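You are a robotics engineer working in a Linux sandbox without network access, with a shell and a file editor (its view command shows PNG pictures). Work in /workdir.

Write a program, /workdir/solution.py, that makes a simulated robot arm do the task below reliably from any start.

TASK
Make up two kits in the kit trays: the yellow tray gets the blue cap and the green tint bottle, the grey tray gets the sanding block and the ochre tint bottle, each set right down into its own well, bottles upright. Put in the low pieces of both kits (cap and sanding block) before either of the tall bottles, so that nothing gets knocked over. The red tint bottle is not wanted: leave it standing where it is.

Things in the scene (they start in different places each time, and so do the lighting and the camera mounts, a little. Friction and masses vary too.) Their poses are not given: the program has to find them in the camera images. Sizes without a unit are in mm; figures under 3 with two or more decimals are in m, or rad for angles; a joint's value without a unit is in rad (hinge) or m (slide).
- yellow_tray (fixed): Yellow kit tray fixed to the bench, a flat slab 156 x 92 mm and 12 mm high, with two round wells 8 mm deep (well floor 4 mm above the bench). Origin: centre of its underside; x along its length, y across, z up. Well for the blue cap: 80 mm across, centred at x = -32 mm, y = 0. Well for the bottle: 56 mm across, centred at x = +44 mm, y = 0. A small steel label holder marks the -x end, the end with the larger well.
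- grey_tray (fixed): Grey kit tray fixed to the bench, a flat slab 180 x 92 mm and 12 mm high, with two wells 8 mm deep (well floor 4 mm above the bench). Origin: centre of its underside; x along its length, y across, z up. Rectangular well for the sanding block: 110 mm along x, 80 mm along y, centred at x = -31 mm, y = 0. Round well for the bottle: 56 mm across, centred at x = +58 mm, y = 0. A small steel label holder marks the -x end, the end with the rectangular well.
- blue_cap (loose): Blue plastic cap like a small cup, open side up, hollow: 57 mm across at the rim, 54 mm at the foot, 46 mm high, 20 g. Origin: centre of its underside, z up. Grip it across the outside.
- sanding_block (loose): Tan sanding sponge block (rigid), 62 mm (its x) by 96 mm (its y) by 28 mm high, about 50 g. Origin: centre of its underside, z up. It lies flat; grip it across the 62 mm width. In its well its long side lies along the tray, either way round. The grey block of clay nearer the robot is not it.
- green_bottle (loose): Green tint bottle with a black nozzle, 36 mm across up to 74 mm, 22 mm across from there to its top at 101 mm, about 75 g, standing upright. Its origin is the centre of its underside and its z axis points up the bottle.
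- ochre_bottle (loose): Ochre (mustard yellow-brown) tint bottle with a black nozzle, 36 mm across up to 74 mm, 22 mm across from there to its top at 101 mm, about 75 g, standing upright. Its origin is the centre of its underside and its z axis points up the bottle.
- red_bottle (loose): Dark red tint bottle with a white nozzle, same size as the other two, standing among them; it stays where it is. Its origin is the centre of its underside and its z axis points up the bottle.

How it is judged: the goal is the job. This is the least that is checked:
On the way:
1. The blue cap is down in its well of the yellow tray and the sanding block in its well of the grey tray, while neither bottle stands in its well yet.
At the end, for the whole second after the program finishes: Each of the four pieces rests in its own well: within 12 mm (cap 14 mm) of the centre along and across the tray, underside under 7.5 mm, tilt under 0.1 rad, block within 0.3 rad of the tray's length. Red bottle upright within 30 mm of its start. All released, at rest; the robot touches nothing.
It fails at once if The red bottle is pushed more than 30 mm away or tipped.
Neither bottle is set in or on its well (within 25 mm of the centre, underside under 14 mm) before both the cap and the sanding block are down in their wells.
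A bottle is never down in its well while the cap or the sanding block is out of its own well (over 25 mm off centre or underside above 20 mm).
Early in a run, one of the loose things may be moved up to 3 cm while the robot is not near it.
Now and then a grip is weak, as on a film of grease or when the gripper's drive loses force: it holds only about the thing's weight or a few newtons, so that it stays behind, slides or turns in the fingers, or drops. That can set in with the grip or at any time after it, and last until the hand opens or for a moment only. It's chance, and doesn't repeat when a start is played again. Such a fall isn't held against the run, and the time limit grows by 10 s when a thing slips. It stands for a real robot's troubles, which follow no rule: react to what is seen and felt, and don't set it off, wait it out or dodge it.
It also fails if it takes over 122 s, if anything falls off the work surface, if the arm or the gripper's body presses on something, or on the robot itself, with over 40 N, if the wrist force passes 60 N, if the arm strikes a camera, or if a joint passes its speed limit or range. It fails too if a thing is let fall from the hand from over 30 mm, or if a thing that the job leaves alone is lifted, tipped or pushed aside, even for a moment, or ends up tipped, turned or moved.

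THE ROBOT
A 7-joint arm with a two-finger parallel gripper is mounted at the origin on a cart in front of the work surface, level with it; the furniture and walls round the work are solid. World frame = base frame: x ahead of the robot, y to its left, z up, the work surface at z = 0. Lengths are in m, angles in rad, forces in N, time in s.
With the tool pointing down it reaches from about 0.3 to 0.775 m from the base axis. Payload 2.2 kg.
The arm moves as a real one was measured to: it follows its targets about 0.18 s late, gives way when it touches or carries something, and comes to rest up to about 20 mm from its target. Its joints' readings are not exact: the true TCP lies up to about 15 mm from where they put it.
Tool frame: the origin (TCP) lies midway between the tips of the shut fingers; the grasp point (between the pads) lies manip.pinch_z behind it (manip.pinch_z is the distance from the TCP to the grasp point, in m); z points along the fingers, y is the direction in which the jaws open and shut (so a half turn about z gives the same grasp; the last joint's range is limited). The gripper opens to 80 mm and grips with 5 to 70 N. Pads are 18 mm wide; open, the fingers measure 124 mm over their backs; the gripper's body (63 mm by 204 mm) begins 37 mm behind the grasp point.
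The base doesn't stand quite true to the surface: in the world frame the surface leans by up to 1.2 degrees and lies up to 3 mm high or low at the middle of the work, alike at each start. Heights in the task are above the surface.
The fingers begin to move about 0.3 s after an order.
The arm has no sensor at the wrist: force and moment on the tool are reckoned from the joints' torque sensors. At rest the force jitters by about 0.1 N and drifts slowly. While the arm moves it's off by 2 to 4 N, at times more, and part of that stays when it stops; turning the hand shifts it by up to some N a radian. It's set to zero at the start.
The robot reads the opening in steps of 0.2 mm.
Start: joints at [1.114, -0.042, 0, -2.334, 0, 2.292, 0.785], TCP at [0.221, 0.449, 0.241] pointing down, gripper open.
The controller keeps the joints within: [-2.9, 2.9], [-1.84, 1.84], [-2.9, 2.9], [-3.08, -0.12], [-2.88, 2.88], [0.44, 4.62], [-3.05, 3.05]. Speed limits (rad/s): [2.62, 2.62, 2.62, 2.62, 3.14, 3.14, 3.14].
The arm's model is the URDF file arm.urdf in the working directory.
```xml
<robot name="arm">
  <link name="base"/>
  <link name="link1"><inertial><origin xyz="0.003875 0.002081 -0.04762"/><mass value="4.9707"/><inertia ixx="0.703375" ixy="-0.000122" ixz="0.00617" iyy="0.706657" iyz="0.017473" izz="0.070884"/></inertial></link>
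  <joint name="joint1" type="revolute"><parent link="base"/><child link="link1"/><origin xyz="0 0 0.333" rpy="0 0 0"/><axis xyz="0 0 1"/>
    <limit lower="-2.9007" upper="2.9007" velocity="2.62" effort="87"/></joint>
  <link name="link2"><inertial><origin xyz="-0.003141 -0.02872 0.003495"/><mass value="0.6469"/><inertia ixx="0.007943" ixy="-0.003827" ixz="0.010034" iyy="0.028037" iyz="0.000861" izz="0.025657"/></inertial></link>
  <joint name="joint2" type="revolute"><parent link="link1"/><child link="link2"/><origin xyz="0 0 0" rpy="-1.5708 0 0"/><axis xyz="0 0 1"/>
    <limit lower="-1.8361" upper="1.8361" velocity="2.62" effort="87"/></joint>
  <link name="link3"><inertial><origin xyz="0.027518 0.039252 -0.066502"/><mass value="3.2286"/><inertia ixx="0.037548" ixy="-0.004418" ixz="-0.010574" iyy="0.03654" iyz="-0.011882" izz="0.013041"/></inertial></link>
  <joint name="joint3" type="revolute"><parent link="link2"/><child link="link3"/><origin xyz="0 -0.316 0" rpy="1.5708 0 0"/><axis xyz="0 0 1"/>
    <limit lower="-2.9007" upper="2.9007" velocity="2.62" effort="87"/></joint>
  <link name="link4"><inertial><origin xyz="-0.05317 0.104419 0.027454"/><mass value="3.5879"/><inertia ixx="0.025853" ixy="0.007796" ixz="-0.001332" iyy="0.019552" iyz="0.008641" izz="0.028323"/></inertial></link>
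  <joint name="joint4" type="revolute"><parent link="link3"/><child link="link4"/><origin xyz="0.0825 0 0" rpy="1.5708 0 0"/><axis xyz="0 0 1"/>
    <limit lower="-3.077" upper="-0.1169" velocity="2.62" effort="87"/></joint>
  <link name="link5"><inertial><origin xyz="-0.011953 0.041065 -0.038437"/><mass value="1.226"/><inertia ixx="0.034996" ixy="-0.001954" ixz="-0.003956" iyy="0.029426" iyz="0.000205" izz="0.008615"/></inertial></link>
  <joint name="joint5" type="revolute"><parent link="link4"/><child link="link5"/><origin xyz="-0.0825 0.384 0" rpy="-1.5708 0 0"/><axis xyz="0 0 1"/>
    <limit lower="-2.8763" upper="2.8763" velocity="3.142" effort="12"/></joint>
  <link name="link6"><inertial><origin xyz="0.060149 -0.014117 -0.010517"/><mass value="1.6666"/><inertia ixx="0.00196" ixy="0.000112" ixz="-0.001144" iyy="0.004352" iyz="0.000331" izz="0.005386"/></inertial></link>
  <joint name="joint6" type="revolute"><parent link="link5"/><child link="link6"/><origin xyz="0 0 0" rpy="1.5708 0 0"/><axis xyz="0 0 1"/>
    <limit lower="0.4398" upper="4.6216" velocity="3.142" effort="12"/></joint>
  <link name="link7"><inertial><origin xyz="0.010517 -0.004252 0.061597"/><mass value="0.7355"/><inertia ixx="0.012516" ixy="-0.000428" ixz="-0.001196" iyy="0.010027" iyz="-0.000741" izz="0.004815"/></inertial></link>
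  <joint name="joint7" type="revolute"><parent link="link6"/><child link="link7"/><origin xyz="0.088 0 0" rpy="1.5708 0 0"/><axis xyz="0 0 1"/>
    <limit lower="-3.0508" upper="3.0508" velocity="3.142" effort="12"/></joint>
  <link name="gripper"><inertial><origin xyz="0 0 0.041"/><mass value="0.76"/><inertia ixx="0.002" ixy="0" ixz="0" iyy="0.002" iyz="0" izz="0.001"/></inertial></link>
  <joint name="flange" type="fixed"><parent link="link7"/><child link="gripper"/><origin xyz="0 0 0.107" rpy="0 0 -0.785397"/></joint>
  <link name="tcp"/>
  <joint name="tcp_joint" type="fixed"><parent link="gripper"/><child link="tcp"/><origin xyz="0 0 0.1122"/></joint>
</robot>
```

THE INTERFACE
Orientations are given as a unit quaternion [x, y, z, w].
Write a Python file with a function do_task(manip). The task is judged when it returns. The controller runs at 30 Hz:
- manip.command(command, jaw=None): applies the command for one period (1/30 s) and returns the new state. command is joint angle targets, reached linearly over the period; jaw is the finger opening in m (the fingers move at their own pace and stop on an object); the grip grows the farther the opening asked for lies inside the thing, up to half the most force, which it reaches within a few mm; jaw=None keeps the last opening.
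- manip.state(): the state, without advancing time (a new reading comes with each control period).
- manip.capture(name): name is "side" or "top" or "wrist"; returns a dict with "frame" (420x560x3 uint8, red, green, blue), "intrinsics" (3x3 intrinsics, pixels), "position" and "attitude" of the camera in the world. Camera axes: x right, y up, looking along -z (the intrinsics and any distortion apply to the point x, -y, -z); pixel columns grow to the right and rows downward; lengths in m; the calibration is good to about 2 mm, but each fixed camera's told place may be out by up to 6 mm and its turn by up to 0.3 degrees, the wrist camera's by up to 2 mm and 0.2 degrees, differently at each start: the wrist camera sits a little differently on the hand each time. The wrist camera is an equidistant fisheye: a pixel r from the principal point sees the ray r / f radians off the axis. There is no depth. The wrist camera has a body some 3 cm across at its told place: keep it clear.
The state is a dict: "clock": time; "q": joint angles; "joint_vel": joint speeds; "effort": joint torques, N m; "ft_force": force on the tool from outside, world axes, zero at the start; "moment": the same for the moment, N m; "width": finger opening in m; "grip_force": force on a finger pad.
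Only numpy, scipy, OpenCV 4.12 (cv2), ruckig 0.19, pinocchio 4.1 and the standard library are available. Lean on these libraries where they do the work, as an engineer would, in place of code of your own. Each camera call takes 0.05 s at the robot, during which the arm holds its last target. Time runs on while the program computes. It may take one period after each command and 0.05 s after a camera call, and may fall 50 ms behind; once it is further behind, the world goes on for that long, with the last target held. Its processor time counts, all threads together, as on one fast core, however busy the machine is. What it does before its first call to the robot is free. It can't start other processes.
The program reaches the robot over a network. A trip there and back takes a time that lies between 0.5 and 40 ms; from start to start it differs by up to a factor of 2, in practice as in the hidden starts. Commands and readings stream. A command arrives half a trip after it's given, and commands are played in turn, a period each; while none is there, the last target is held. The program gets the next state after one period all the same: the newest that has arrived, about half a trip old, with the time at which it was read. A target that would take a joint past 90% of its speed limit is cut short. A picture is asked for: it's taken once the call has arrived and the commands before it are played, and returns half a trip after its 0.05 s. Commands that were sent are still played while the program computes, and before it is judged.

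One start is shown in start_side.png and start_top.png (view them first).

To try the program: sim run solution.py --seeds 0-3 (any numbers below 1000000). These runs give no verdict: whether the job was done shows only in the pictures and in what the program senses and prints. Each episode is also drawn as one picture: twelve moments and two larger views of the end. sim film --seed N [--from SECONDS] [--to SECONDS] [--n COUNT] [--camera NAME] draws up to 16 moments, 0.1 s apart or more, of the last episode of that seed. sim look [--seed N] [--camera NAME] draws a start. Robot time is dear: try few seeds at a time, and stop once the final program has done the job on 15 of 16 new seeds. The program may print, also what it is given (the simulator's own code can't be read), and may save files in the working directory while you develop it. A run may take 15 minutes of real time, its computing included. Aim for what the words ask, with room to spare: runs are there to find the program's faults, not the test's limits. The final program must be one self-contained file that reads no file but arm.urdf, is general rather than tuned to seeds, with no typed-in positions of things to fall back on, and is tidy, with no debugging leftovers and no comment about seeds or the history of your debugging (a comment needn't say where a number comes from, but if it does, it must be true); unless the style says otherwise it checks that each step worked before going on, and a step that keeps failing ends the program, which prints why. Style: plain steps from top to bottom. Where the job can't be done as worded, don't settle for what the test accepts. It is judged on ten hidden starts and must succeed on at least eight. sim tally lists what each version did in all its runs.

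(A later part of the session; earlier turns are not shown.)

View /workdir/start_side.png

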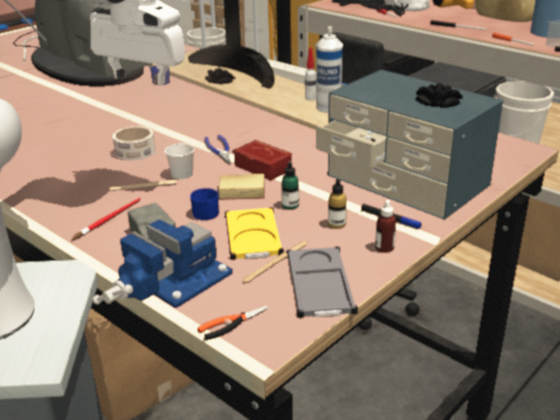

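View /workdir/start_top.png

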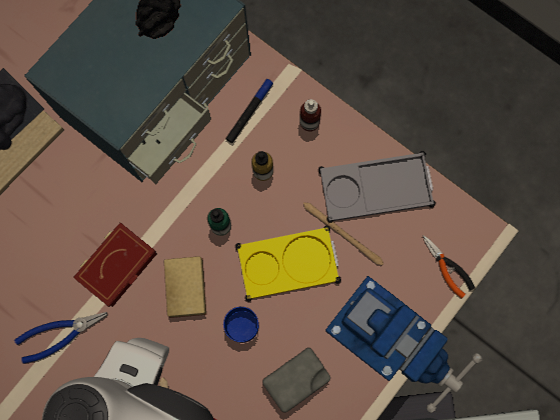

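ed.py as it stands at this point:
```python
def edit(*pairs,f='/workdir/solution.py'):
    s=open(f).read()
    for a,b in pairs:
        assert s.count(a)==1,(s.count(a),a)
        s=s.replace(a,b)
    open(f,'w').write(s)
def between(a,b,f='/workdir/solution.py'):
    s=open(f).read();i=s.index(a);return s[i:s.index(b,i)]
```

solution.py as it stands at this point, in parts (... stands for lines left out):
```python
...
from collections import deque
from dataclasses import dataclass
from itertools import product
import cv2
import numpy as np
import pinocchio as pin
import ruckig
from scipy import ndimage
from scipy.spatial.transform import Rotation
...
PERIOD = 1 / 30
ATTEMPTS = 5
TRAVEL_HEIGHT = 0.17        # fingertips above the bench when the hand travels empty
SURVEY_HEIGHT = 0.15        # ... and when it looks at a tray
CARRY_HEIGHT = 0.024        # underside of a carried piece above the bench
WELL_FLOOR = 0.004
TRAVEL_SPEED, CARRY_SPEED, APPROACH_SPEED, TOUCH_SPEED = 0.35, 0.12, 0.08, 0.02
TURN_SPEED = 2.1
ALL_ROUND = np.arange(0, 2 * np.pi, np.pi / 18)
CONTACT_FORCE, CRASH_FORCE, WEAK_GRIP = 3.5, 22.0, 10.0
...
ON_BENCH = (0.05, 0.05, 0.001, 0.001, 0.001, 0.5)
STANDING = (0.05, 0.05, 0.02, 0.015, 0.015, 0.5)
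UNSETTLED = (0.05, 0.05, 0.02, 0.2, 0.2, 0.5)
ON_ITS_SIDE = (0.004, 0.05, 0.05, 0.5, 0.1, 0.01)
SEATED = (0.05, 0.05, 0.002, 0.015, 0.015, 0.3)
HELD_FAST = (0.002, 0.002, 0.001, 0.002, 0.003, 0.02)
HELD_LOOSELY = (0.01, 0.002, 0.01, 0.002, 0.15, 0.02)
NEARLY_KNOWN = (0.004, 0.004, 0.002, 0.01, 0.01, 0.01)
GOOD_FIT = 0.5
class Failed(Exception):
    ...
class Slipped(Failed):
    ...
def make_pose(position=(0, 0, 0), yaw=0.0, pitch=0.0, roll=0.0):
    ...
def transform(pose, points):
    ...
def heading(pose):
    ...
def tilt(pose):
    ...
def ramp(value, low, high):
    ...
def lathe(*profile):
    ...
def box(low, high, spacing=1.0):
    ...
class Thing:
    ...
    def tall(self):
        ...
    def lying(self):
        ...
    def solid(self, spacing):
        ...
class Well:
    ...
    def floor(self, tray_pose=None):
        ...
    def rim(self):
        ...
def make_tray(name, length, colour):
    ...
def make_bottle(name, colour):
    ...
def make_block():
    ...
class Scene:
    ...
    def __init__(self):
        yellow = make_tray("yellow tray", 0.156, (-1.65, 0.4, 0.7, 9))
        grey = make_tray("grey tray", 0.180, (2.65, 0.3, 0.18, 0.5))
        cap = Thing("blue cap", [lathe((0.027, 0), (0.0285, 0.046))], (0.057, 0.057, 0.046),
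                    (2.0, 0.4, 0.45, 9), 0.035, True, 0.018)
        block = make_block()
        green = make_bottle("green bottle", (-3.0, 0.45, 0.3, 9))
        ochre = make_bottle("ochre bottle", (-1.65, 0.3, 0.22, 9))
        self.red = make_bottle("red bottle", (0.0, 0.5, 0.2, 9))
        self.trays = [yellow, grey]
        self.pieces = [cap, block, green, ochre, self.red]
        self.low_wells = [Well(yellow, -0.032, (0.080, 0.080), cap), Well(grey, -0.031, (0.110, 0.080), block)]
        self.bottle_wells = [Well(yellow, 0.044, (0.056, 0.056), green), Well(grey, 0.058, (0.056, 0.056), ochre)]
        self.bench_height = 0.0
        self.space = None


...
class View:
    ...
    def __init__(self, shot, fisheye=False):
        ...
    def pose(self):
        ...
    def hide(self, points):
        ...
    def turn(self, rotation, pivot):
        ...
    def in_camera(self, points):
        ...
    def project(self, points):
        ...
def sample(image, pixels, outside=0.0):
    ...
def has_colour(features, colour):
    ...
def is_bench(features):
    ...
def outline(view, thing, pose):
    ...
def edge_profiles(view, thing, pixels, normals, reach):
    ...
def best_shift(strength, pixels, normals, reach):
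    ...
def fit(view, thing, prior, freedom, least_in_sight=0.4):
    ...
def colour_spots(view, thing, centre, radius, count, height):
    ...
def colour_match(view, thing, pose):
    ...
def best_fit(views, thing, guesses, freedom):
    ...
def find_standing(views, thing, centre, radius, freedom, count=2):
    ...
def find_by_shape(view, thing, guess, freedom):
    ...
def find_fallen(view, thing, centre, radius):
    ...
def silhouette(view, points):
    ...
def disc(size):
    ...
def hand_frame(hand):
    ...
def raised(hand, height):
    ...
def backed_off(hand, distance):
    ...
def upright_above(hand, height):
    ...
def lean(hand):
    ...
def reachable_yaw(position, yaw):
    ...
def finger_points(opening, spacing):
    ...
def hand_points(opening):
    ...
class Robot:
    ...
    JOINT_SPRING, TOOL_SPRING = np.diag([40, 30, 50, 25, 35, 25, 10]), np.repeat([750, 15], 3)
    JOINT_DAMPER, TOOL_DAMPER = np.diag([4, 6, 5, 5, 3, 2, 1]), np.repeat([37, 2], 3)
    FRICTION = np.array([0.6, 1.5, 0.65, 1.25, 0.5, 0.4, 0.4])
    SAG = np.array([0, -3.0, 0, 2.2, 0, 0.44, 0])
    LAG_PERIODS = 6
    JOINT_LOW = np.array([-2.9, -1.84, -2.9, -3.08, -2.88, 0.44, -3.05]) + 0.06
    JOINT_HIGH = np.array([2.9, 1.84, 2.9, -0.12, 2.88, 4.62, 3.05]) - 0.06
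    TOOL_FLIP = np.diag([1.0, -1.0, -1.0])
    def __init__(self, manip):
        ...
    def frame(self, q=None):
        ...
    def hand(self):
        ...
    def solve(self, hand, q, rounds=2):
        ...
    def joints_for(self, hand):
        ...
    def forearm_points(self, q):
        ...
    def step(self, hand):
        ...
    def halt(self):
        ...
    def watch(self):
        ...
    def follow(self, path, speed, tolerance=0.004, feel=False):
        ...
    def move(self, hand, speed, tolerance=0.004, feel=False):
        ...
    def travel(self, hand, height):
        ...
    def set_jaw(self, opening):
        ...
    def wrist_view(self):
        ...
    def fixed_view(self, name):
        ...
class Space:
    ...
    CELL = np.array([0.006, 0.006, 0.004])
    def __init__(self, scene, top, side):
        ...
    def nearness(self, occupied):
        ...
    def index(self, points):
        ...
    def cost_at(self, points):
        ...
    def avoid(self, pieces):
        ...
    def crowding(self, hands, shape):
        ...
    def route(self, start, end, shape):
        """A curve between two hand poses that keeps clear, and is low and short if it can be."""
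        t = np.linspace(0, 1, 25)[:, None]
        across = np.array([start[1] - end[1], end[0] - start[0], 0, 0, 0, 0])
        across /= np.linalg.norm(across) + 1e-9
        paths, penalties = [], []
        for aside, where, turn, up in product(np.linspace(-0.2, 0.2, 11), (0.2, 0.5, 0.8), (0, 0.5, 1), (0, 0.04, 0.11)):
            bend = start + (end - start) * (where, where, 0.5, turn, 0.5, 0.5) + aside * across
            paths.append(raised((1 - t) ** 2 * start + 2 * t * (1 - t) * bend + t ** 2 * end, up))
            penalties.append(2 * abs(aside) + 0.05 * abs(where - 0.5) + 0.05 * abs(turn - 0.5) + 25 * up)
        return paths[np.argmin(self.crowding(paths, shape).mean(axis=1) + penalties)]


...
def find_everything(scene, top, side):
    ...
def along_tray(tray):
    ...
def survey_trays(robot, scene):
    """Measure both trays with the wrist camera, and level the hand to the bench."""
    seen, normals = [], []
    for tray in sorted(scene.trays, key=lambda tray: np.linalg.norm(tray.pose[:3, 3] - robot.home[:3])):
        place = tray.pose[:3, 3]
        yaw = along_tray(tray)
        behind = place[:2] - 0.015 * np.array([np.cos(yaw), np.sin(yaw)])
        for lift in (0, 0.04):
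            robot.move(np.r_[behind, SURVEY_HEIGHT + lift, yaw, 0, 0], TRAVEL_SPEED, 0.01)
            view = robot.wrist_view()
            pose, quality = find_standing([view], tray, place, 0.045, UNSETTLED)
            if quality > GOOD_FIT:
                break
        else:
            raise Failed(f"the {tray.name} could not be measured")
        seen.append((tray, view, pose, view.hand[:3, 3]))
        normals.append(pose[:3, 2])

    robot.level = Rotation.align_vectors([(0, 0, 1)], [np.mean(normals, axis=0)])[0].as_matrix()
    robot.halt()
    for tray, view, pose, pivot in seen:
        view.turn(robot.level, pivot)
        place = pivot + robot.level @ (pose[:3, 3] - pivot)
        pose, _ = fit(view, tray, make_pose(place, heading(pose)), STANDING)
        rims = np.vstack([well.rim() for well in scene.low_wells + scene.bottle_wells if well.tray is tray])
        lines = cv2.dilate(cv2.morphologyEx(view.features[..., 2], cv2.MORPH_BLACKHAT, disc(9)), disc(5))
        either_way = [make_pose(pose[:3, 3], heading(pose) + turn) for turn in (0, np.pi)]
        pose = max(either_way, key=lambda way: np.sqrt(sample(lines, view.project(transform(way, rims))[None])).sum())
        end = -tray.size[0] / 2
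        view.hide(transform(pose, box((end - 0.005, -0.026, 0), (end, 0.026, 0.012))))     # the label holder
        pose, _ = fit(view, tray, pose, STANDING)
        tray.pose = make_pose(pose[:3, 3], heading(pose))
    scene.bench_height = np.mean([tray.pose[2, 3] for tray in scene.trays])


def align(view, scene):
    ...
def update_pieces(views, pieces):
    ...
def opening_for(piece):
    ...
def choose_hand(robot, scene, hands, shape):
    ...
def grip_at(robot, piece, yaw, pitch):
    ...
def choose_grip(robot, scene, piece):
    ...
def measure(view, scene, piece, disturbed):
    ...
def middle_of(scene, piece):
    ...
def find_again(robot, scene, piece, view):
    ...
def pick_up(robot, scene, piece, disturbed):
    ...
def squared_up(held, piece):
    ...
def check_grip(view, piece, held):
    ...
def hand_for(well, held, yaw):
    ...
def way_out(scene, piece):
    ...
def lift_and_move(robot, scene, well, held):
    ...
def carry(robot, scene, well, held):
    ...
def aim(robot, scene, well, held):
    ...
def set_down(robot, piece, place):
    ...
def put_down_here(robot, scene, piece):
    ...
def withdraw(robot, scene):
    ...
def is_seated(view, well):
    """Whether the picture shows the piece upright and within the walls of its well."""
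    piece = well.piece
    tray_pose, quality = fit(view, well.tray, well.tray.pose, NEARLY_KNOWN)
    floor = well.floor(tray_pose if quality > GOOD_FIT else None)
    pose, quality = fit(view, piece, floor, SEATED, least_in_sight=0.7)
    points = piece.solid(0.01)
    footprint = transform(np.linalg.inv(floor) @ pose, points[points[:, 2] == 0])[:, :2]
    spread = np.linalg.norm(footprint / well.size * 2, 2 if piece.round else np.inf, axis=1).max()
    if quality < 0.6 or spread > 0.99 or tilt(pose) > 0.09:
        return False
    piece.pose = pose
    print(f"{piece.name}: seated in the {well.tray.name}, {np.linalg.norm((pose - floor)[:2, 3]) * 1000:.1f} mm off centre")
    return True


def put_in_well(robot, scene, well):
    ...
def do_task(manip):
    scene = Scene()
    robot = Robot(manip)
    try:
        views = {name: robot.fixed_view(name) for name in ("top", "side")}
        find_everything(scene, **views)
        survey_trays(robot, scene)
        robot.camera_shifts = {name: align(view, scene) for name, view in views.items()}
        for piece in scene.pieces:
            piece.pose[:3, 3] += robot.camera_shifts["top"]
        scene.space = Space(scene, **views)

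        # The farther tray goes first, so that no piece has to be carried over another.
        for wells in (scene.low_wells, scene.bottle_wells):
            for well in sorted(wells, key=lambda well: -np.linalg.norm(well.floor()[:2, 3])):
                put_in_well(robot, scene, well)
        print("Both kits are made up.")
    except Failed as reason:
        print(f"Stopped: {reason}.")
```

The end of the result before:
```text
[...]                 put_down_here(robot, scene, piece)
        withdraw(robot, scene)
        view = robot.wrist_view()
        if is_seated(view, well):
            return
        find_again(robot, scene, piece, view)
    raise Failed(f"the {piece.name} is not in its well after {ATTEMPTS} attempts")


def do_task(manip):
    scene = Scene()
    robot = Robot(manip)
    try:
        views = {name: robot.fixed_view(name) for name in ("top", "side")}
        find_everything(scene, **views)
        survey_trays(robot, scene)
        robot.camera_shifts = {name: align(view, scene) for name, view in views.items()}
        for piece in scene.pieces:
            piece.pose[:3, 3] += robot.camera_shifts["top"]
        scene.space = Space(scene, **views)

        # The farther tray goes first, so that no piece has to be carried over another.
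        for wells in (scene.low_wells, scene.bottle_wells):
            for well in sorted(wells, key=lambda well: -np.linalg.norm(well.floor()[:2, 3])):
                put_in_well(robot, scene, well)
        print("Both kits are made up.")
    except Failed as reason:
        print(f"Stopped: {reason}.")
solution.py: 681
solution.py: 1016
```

```bash
cd /workdir; sed -n 681p solution.py; python3 - <<'E'
from ed import *
edit(("        self.red = make","        red = make"),("ochre, self.red]","ochre, red]"),
('''    print(f"{piece.name}: seated in the {well.tray.name}, {np.linalg.norm((pose - floor)[:2, 3]) * 1000:.1f} mm off centre")''','''    offset = np.linalg.norm((pose - floor)[:2, 3])
    print(f"{piece.name}: seated in the {well.tray.name}, {offset * 1000:.1f} mm off centre")'''),
("        for aside, where, turn, up in product(np.linspace(-0.2, 0.2, 11), (0.2, 0.5, 0.8), (0, 0.5, 1), (0, 0.04, 0.11)):","        choices = product(np.linspace(-0.2, 0.2, 11), (0.2, 0.5, 0.8), (0, 0.5, 1), (0, 0.04, 0.11))\n        for aside, where, turn, up in choices:"),
("so that no piece has to be carried over another.","so that a piece need not pass over the one just placed."),
("        either_way = [","        # Of the two ways round, take the one whose well rims fall on dark lines.\n        either_way = ["),
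)
E
sed -n 330,740p solution.py; sim run solution.py --seeds 100-103
```

```text
        for aside, where, turn, up in product(np.linspace(-0.2, 0.2, 11), (0.2, 0.5, 0.8), (0, 0.5, 1), (0, 0.04, 0.11)):
    colour = np.maximum(colour - cv2.dilate(bigger_things, np.ones((7, 7))), 0)

    x, y = np.mgrid[-half:half + 1, -half:half + 1] * cell
    yaws = [0.0] if thing.round else np.arange(0, np.pi, np.pi / 24)
    scores = []
    for yaw in yaws:
        u, v = x * np.cos(yaw) + y * np.sin(yaw), y * np.cos(yaw) - x * np.sin(yaw)
        out = np.hypot(x, y) - width / 2 if thing.round else np.maximum(abs(u) - length / 2, abs(v) - width / 2)
        patch, surround = out < 0, (out > 0.004) & (out < 0.014)
        kernel = patch / patch.sum() - surround / surround.sum()
        scores.append(cv2.matchTemplate(colour, kernel.astype(np.float32), cv2.TM_CCORR))
    best, best_yaw = np.max(scores, axis=0), np.argmax(scores, axis=0)
    spots = []
    for _ in range(count):
        i, j = np.unravel_index(best.argmax(), best.shape)
        if best[i, j] > 0.1:
            spots.append(make_pose(centre + (ticks[i + half], ticks[j + half], 0), yaws[best_yaw[i, j]]))
        cv2.circle(best, (int(j), int(i)), int(width / cell), -1.0, cv2.FILLED)
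    return spots


def colour_match(view, thing, pose):
    """1 if the thing's colour fills a fair part of its silhouette, 0 if it is missing."""
    pixels = outline(view, thing, pose)[1]
    middle = pixels.mean(axis=0)
    inner = middle + np.array([0.4, 0.6, 0.8])[:, None, None] * (pixels - middle)
    return ramp(has_colour(sample(view.features, inner), thing.colour).mean(), 0.03, 0.15)


def best_fit(views, thing, guesses, freedom):
    """The guess that fits the views best, refined in the clearest of them, and its quality."""
    best_pose, best_quality = None, 0.0
    for guess in guesses:
        fits = [fit(view, thing, guess, freedom) for view in views]
        quality = [q and q * colour_match(view, thing, pose) for view, (pose, q) in zip(views, fits)]
        if np.mean(quality) > best_quality:
            best_pose, best_quality = fits[np.argmax(quality)][0], np.mean(quality)
    return best_pose, best_quality


def find_standing(views, thing, centre, radius, freedom, count=2):
    guesses = [spot for view in views for spot in colour_spots(view, thing, centre, radius, count, thing.colour_height)]
    return best_fit(views, thing, guesses, freedom)


def find_by_shape(view, thing, guess, freedom):
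    """Search round a guess by outline alone, for when flare has spoilt the colour."""
    guesses = [make_pose((x, y, 0)) @ guess for x, y in product(np.linspace(-0.03, 0.03, 5), repeat=2)]
    return max((fit(view, thing, guess, freedom, 0.6) for guess in guesses), key=lambda result: result[1])


def find_fallen(view, thing, centre, radius):
    """Look for a piece that may stand, lean on an edge or lie on its side."""
    found = [find_standing([view], thing, centre, radius, UNSETTLED)]
    if thing.round and found[0][1] < 0.9:
        axis_height, length = thing.size[1] / 2 + 0.003, thing.size[2]
        guesses = [make_pose(spot[:3, 3] + (0, 0, axis_height), yaw, -np.pi / 2) @ make_pose((0, 0, -share * length))
                   for spot in colour_spots(view, thing, centre, radius, 1, axis_height)
                   for yaw in np.arange(0, 2 * np.pi, np.pi / 8) for share in (0.15, 0.33, 0.5, 0.65)]
        rough = sorted((fit(view, thing, guess, ON_ITS_SIDE) for guess in guesses), key=lambda result: -result[1])
        found.append(best_fit([view], thing, [pose for pose, _ in rough[:8]], ON_ITS_SIDE))
    return max(found, key=lambda result: result[1])


def silhouette(view, points):
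    mask = np.zeros(view.hidden.shape, np.uint8)
    return cv2.fillConvexPoly(mask, cv2.convexHull(view.project(points).astype(np.int32)), 1)


def disc(size):
    return cv2.getStructuringElement(cv2.MORPH_ELLIPSE, (size, size))


# ---------------------------------------------------------------- the arm
# A hand pose is (x, y, z, yaw, pitch, roll) at the fingertips. The hand's frame has z from
# the tips back to the wrist, y along the jaws and x towards the camera.

def hand_frame(hand):
    return make_pose(hand[:3], *hand[3:])


def raised(hand, height):
    return hand + (0, 0, height, 0, 0, 0)


def backed_off(hand, distance):
    return hand + np.r_[distance * hand_frame(hand)[:3, 2], 0, 0, 0]


def upright_above(hand, height):
    return np.r_[hand[:2], height, hand[3], 0, 0]


def lean(hand):
    return tilt(hand_frame(hand))


def reachable_yaw(position, yaw):
    """The same direction, counted so that the last joint need not pass its stop."""
    middle = np.arctan2(position[1], position[0]) + np.pi / 4
    return middle + (yaw - middle + np.pi) % (2 * np.pi) - np.pi


def finger_points(opening, spacing):
    finger = box((-0.010, 0, 0), (0.010, 1, 0.046), (spacing, 1, spacing))
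    finger[:, 1] = opening / 2 + finger[:, 1] * (0.014 + 0.3 * finger[:, 2])
    return finger, finger * (1, -1, 1)


def hand_points(opening):
    body = box((-0.032, -0.102, 0.046), (0.032, 0.102, 0.11), (0.022, 0.021, 0.07))
    camera = box((0.05, -0.005, 0.072), (0.09, 0.04, 0.11), (0.02, 0.023, 0.07))
    wrist = lathe((0.05, 0.14), (0.05, 0.18), (0.06, 0.22))[::4]
    return np.vstack([body, camera, wrist, *finger_points(opening, 0.025)])


class Robot:
    """Cartesian moves and pictures. The arm acts like a damped spring between its targets and
    its joints, so the targets are set ahead by what friction, sag, damping and inertia take."""

    JOINT_SPRING, TOOL_SPRING = np.diag([40, 30, 50, 25, 35, 25, 10]), np.repeat([750, 15], 3)
    JOINT_DAMPER, TOOL_DAMPER = np.diag([4, 6, 5, 5, 3, 2, 1]), np.repeat([37, 2], 3)
    FRICTION = np.array([0.6, 1.5, 0.65, 1.25, 0.5, 0.4, 0.4])
    SAG = np.array([0, -3.0, 0, 2.2, 0, 0.44, 0])
    LAG_PERIODS = 6
    JOINT_LOW = np.array([-2.9, -1.84, -2.9, -3.08, -2.88, 0.44, -3.05]) + 0.06
    JOINT_HIGH = np.array([2.9, 1.84, 2.9, -0.12, 2.88, 4.62, 3.05]) - 0.06
    TOOL_FLIP = np.diag([1.0, -1.0, -1.0])

    def __init__(self, manip):
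        self.manip = manip
        self.model = pin.buildModelFromUrdf("arm.urdf")
        self.data = self.model.createData()
        self.tcp = self.model.getFrameId("tcp")
        self.flange = self.model.getFrameId("gripper")
        self.level = np.eye(3)      # turn that takes the hand as read to the hand as seen
        self.camera_shifts = {"top": np.zeros(3), "side": np.zeros(3)}     # into the arm's coordinates
        self.state = manip.state()
        self.joints = deque([self.state["q"].copy()] * (self.LAG_PERIODS + 1), self.LAG_PERIODS + 1)
        self.trim, self.direction = np.zeros(7), np.zeros(7)
        self.jaw = 0.08
        self.held_width = None      # opening to watch while a piece is carried
        self.strained = 0
        self.home = self.target = self.hand()
        self.camera_to_hand = np.linalg.inv(View(manip.capture("wrist")).pose()) @ self.frame()

    def frame(self, q=None):
        pin.framesForwardKinematics(self.model, self.data, self.state["q"] if q is None else q)
        pose = self.data.oMf[self.tcp].homogeneous
        pose[:3, :3] = self.level @ pose[:3, :3] @ self.TOOL_FLIP
        return pose

    def hand(self):
        pose = self.frame()
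        yaw, pitch, roll = Rotation.from_matrix(pose[:3, :3]).as_euler("ZYX")
        return np.r_[pose[:3, 3], reachable_yaw(pose[:3, 3], yaw), pitch, roll]

    def solve(self, hand, q, rounds=2):
        """Joint angles near q for a hand pose, and the error left before the last round."""
        goal = hand_frame(hand)
        for _ in range(rounds):
            now = self.frame(q)
            error = np.r_[goal[:3, 3] - now[:3, 3], pin.log3(goal[:3, :3] @ now[:3, :3].T)]
            jacobian = pin.computeFrameJacobian(self.model, self.data, q, self.tcp, pin.LOCAL_WORLD_ALIGNED)
            inverse = jacobian.T @ np.linalg.inv(jacobian @ jacobian.T + 1e-4 * np.eye(6))
            elbow_up = np.array([0, 0, -0.1 * q[2], 0, 0, 0, 0])
            q = q + inverse @ (error - jacobian @ elbow_up) + elbow_up
            q = np.clip(q, self.JOINT_LOW, self.JOINT_HIGH)
        return q, np.linalg.norm(error)

    def joints_for(self, hand):
        """The joint angles with which the arm would arrive at a hand pose, or None."""
        q = self.joints[-1]
        for between in np.linspace(self.target, hand, 20):
            q, _ = self.solve(between, q, 1)
        q, error = self.solve(hand, q, 4)
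        return q if error < 0.001 else None

    def forearm_points(self, q):
        """Points on the underside of the forearm and wrist."""
        pin.forwardKinematics(self.model, self.data, q)
        elbow, wrist, last = (self.data.oMi[joint].translation for joint in (4, 5, 7))
        axis = np.vstack([np.linspace((elbow + wrist) / 2, wrist, 5), last])
        return (axis[:, None] + lathe((0.03, -0.065), (0.075, -0.03))[::4]).reshape(-1, 3)

    def step(self, hand):
        """One control period towards a hand pose."""
        self.target = hand
        last, measured = self.joints[-1], self.state["q"]
        q = last + np.clip(self.solve(hand, last)[0] - last, -2.2 * PERIOD, 2.2 * PERIOD)
        self.joints.append(q)
        speed, acceleration = (q - last) / PERIOD, (q - 2 * last + self.joints[-3]) / PERIOD ** 2
        error = (self.joints[0] - measured) / (1 + ((q - self.joints[0]) / 0.02) ** 2)  # counts when slow
        self.trim = np.clip(self.trim + 0.06 * np.clip(error, -0.01, 0.01), -0.03, 0.03)
        self.direction = np.clip(self.direction + (q - last) / 0.002 + 15 * error, -1, 1)
        jacobian = pin.computeFrameJacobian(self.model, self.data, q, self.flange, pin.LOCAL_WORLD_ALIGNED)
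        spring = self.JOINT_SPRING + jacobian.T * self.TOOL_SPRING @ jacobian
        damper = self.JOINT_DAMPER + jacobian.T * self.TOOL_DAMPER @ jacobian
        torque = self.FRICTION * self.direction + self.SAG + damper @ speed
        torque += pin.crba(self.model, self.data, q) @ np.clip(acceleration, -3, 3)
        command = q + self.trim + np.linalg.solve(spring, torque) - 0.07 * speed
        self.state = self.manip.command(np.clip(command, self.JOINT_LOW - 0.04, self.JOINT_HIGH + 0.04), self.jaw)

    def halt(self):
        """Make the place where the hand is now the target."""
        self.joints.extend([self.state["q"].copy()] * len(self.joints))
        self.trim[:] = self.direction[:] = 0
        self.step(self.hand())

    def watch(self):
        """Stop at once on a lasting large force or on any change in the grip."""
        force = self.state["ft_force"]
        self.strained = self.strained + 1 if np.linalg.norm(force * (0.5, 0.5, 1)) > CRASH_FORCE else 0
        if self.strained >= 2:
            self.halt()
            raise Failed("the hand ran into something")
        if self.held_width is not None:
            weak = self.state["grip_force"] < WEAK_GRIP
            if weak or abs(self.state["width"] - self.held_width) > 0.0003:
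                self.halt()
                raise Slipped("the grip went weak" if weak else "it slipped in the fingers")

    def follow(self, path, speed, tolerance=0.004, feel=False):
        """Run along a list of hand poses until within `tolerance` of the last.
        With `feel`, stop on meeting something from above, and return whether that happened."""
        legs = np.diff(path, axis=0)
        seconds = np.linalg.norm(np.c_[legs[:, :3] / speed, legs[:, 3:] / TURN_SPEED], axis=1) + 1e-6
        marks = np.r_[0, np.cumsum(seconds)]
        request, timing = ruckig.InputParameter(1), ruckig.Trajectory(1)
        request.current_position, request.target_position = [0.0], [marks[-1]]
        request.max_velocity, request.max_acceleration, request.max_jerk = [1.0], [3.0], [20.0]
        ruckig.Ruckig(1).calculate(request, timing)

        free_force, pressed = self.state["ft_force"][2], 0
        for time in np.arange(PERIOD, timing.duration + 1.5, PERIOD):
            progress = timing.at_time(min(time, timing.duration))[0][0]
            self.step(np.array([np.interp(progress, marks, column) for column in np.transpose(path)]))
            self.watch()
            push = self.state["ft_force"][2] - free_force
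            free_force += 0.05 * np.clip(push, -1, 1)
            pressed = pressed + 1 if push > CONTACT_FORCE else 0
            if feel and pressed >= 2:
                self.halt()
                return True
            error = np.linalg.norm((self.hand() - self.target) * (1, 1, 1, 0.08, 0.08, 0.08))
            if time > timing.duration and error < tolerance and abs(self.state["joint_vel"]).max() < 0.06:
                break
        if error > 0.015:
            self.halt()
            raise Failed("the hand did not get where it was sent")
        return False

    def move(self, hand, speed, tolerance=0.004, feel=False):
        return self.follow([self.target, hand], speed, tolerance, feel)

    def travel(self, hand, height):
        """Take the empty hand to a pose by way of the safe height."""
        if self.target[2] < height - 0.01:
            self.move(raised(self.target, height - self.target[2]), TRAVEL_SPEED, 0.02)
        self.move(raised(hand, max(height - hand[2], 0)), TRAVEL_SPEED)
        if hand[2] < height - 0.001:
            self.move(hand, TRAVEL_SPEED / 2)

    def set_jaw(self, opening):
        """Open or shut the fingers and wait until they stand still."""
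        least_wait = 3 if opening == self.jaw else 14
        self.jaw, self.held_width = opening, None
        widths = deque(maxlen=4)
        for count in range(75):
            self.step(self.target)
            widths.append(self.state["width"])
            if count > least_wait and np.ptp(widths) < 0.0003:
                break
        return widths[-1]

    def wrist_view(self):
        view = View(self.manip.capture("wrist"), fisheye=True)
        view.turn(self.level, (view.pose() @ self.camera_to_hand)[:3, 3])
        view.hand = view.pose() @ self.camera_to_hand
        for finger in finger_points(self.state["width"], 0.025):
            view.hide(transform(view.hand, finger))
        view.hidden[int(view.project(transform(view.hand, (0.023, 0, 0.046)))[1]):] = 1     # the hand's body
        return view

    def fixed_view(self, name):
        view = View(self.manip.capture(name))
        view.position += self.camera_shifts[name]
        return view


# ---------------------------------------------------------------- free space

class Space:
    """A grid over the bench that tells how close a hand pose comes to other things.
    A cell may hold clutter if neither fixed camera sees the bare bench through it."""

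    CELL = np.array([0.006, 0.006, 0.004])

    def __init__(self, scene, top, side):
        things = scene.trays + scene.pieces
        places = np.array([thing.pose[:2, 3] for thing in things])
        self.low = np.r_[places.min(axis=0) - 0.16, scene.bench_height]
        self.ceiling = scene.bench_height + 0.2
        high = np.r_[places.max(axis=0) + 0.16, self.ceiling]
        axes = [np.arange(*limits) for limits in zip(self.low, high, self.CELL)]
        cells = np.stack(np.meshgrid(*axes, indexing="ij"), axis=-1)
        clutter = np.ones(cells.shape[:3], bool)
        for view, thinnest in ((top, 27), (side, 9)):
            bare = cv2.medianBlur((is_bench(view.features) > 0.8).astype(np.uint8), 5)
            covered = 1 - bare
            if view is top:
                bench = cv2.convexHull(cv2.findNonZero(cv2.erode(bare, disc(9))))
                covered &= cv2.fillConvexPoly(np.zeros_like(bare), bench, 1)
            for thing in things if view is top else scene.trays:
                covered &= 1 - cv2.dilate(silhouette(view, transform(thing.pose, np.vstack(thing.parts))), disc(7))
            covered &= cv2.dilate(cv2.erode(covered, disc(thinnest)), disc(thinnest * 3 // 2))
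            pixels = view.project(cells.reshape(len(cells), -1, 3))
            clutter &= sample(covered, pixels, outside=float(view is side)).reshape(clutter.shape) > 0
        self.clutter_cost = self.cost = self.nearness(clutter)

    def nearness(self, occupied):
        # Heights are known better than places, so they count double.
        distance = ndimage.distance_transform_edt(~occupied, sampling=self.CELL * (1, 1, 2))
        return ramp(distance, 0.035, 0).astype(np.float32) ** 3

    def index(self, points):
        cells = np.rint((points - self.low) / self.CELL).astype(int)
        return tuple(np.moveaxis(np.clip(cells, 0, np.array(self.cost.shape) - 1), -1, 0))

    def cost_at(self, points):
        return self.cost[self.index(points)] * (points[..., 2] < self.ceiling)

    def avoid(self, pieces):
        occupied = np.zeros(self.cost.shape, bool)
        for piece in pieces:
            occupied[self.index(transform(piece.pose, piece.solid(0.004)))] = True
        self.cost = self.clutter_cost + 5 * self.nearness(occupied)

    def crowding(self, hands, shape):
        """For each hand pose, how badly the points of `shape` come near something."""
        hands = np.asarray(hands)
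        flat = hands.reshape(-1, 6)
        points = shape @ Rotation.from_euler("ZYX", flat[:, 3:]).inv().as_matrix() + flat[:, None, :3]
        return self.cost_at(points).sum(axis=1).reshape(hands.shape[:-1])

    def route(self, start, end, shape):
        """A curve between two hand poses that keeps clear, and is low and short if it can be."""
        t = np.linspace(0, 1, 25)[:, None]
        across = np.array([start[1] - end[1], end[0] - start[0], 0, 0, 0, 0])
        across /= np.linalg.norm(across) + 1e-9
        paths, penalties = [], []
        choices = product(np.linspace(-0.2, 0.2, 11), (0.2, 0.5, 0.8), (0, 0.5, 1), (0, 0.04, 0.11))
        for aside, where, turn, up in choices:
            bend = start + (end - start) * (where, where, 0.5, turn, 0.5, 0.5) + aside * across
            paths.append(raised((1 - t) ** 2 * start + 2 * t * (1 - t) * bend + t ** 2 * end, up))
            penalties.append(2 * abs(aside) + 0.05 * abs(where - 0.5) + 0.05 * abs(turn - 0.5) + 25 * up)
        return paths[np.argmin(self.crowding(paths, shape).mean(axis=1) + penalties)]


# ---------------------------------------------------------------- steps

def find_everything(scene, top, side):
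    """Rough poses of the trays and pieces, anywhere within reach."""
    within_reach = np.array([0.5, 0.15, 0.0])
    for thing in scene.trays + scene.pieces:
        used = [top, side] if thing.tall else [top]     # bottles are small and shiny from above
        thing.pose, quality = find_standing(used, thing, within_reach, 0.38, ON_BENCH, count=3)
        if quality < 0.25:
            raise Failed(f"the {thing.name} is not to be seen")


def along_tray(tray):
    """The hand's yaw for measuring a tray and for laying the block in it. Using the same
    for both cancels the error in the wrist camera's mounting."""
    return min((reachable_yaw(tray.pose[:2, 3], heading(tray.pose) + turn) for turn in (0, np.pi)),
               key=lambda yaw: abs(yaw - np.arctan2(tray.pose[1, 3], tray.pose[0, 3]) - np.pi / 4))


def survey_trays(robot, scene):
    """Measure both trays with the wrist camera, and level the hand to the bench."""
    seen, normals = [], []
    for tray in sorted(scene.trays, key=lambda tray: np.linalg.norm(tray.pose[:3, 3] - robot.home[:3])):
        place = tray.pose[:3, 3]
        yaw = along_tray(tray)
        behind = place[:2] - 0.015 * np.array([np.cos(yaw), np.sin(yaw)])
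        for lift in (0, 0.04):
            robot.move(np.r_[behind, SURVEY_HEIGHT + lift, yaw, 0, 0], TRAVEL_SPEED, 0.01)
            view = robot.wrist_view()
            pose, quality = find_standing([view], tray, place, 0.045, UNSETTLED)
            if quality > GOOD_FIT:
                break
        else:
            raise Failed(f"the {tray.name} could not be measured")
        seen.append((tray, view, pose, view.hand[:3, 3]))
        normals.append(pose[:3, 2])

    robot.level = Rotation.align_vectors([(0, 0, 1)], [np.mean(normals, axis=0)])[0].as_matrix()
    robot.halt()
    for tray, view, pose, pivot in seen:
        view.turn(robot.level, pivot)
        place = pivot + robot.level @ (pose[:3, 3] - pivot)
        pose, _ = fit(view, tray, make_pose(place, heading(pose)), STANDING)
        rims = np.vstack([well.rim() for well in scene.low_wells + scene.bottle_wells if well.tray is tray])
        lines = cv2.dilate(cv2.morphologyEx(view.features[..., 2], cv2.MORPH_BLACKHAT, disc(9)), disc(5))
        # Of the two ways round, take the one whose well rims fall on dark lines.
        either_way = [make_pose(pose[:3, 3], heading(pose) + turn) for turn in (0, np.pi)]
        pose = max(either_way, key=lambda way: np.sqrt(sample(lines, view.project(transform(way, rims))[None])).sum())
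        end = -tray.size[0] / 2
        view.hide(transform(pose, box((end - 0.005, -0.026, 0), (end, 0.026, 0.012))))     # the label holder
        pose, _ = fit(view, tray, pose, STANDING)
        tray.pose = make_pose(pose[:3, 3], heading(pose))
seed 100: ran (69.99 s, 2.14 s of it while the program computed)
  peaks (forces smoothed over 0.04 s; joint_speed as a share of its limit): {'wrist_N': 7.6, 'joint_speed': 0.62}
  printed:
    sanding block: seated in the grey tray, 2.8 mm off centre
    blue cap: seated in the yellow tray, 1.2 mm off centre
    ochre bottle, attempt 1: the grip went weak
    ochre bottle: seated in the grey tray, 2.2 mm off centre
    green bottle: seated in the yellow tray, 3.6 mm off centre
    Both kits are made up.
seed 101: ran (69.64 s, 2.42 s of it while the program computed)
  peaks (forces smoothed over 0.04 s; joint_speed as a share of its limit): {'wrist_N': 6.97, 'joint_speed': 0.51}
  printed:
    blue cap, attempt 1: the grip went weak
    blue cap: seated in the yellow tray, 2.3 mm off centre
    sanding block: seated in the grey tray, 1.0 mm off centre
    green bottle: seated in the yellow tray, 1.1 mm off centre
    ochre bottle: seated in the grey tray, 7.4 mm off centre
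    Both kits are made up.
seed 102: ran (73.51 s, 2.33 s of it while the program computed)
  peaks (forces smoothed over 0.04 s; joint_speed as a share of its limit): {'wrist_N': 7.79, 'joint_speed': 0.67}
  printed:
    sanding block: seated in the grey tray, 2.7 mm off centre
    blue cap, attempt 1: the grip went weak
    blue cap: seated in the yellow tray, 0.7 mm off centre
    ochre bottle: seated in the grey tray, 2.5 mm off centre
    green bottle: seated in the yellow tray, 1.3 mm off centre
    Both kits are made up.
seed 103: ran (62.92 s, 2.19 s of it while the program computed)
  peaks (forces smoothed over 0.04 s; joint_speed as a share of its limit): {'wrist_N': 5.28, 'joint_speed': 0.48}
  printed:
    blue cap: seated in the yellow tray, 2.6 mm off centre
    sanding block: seated in the grey tray, 1.8 mm off centre
    green bottle: seated in the yellow tray, 4.4 mm off centre
    ochre bottle: seated in the grey tray, 4.6 mm off centre
    Both kits are made up.
seed 100 drawn, picture: /workdir/pics/film_36_100.png
seed 101 drawn, picture: /workdir/pics/film_36_101.png
seed 102 drawn, picture: /workdir/pics/film_36_102.png
seed 103 drawn, picture: /workdir/pics/film_36_103.png
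4 run
```

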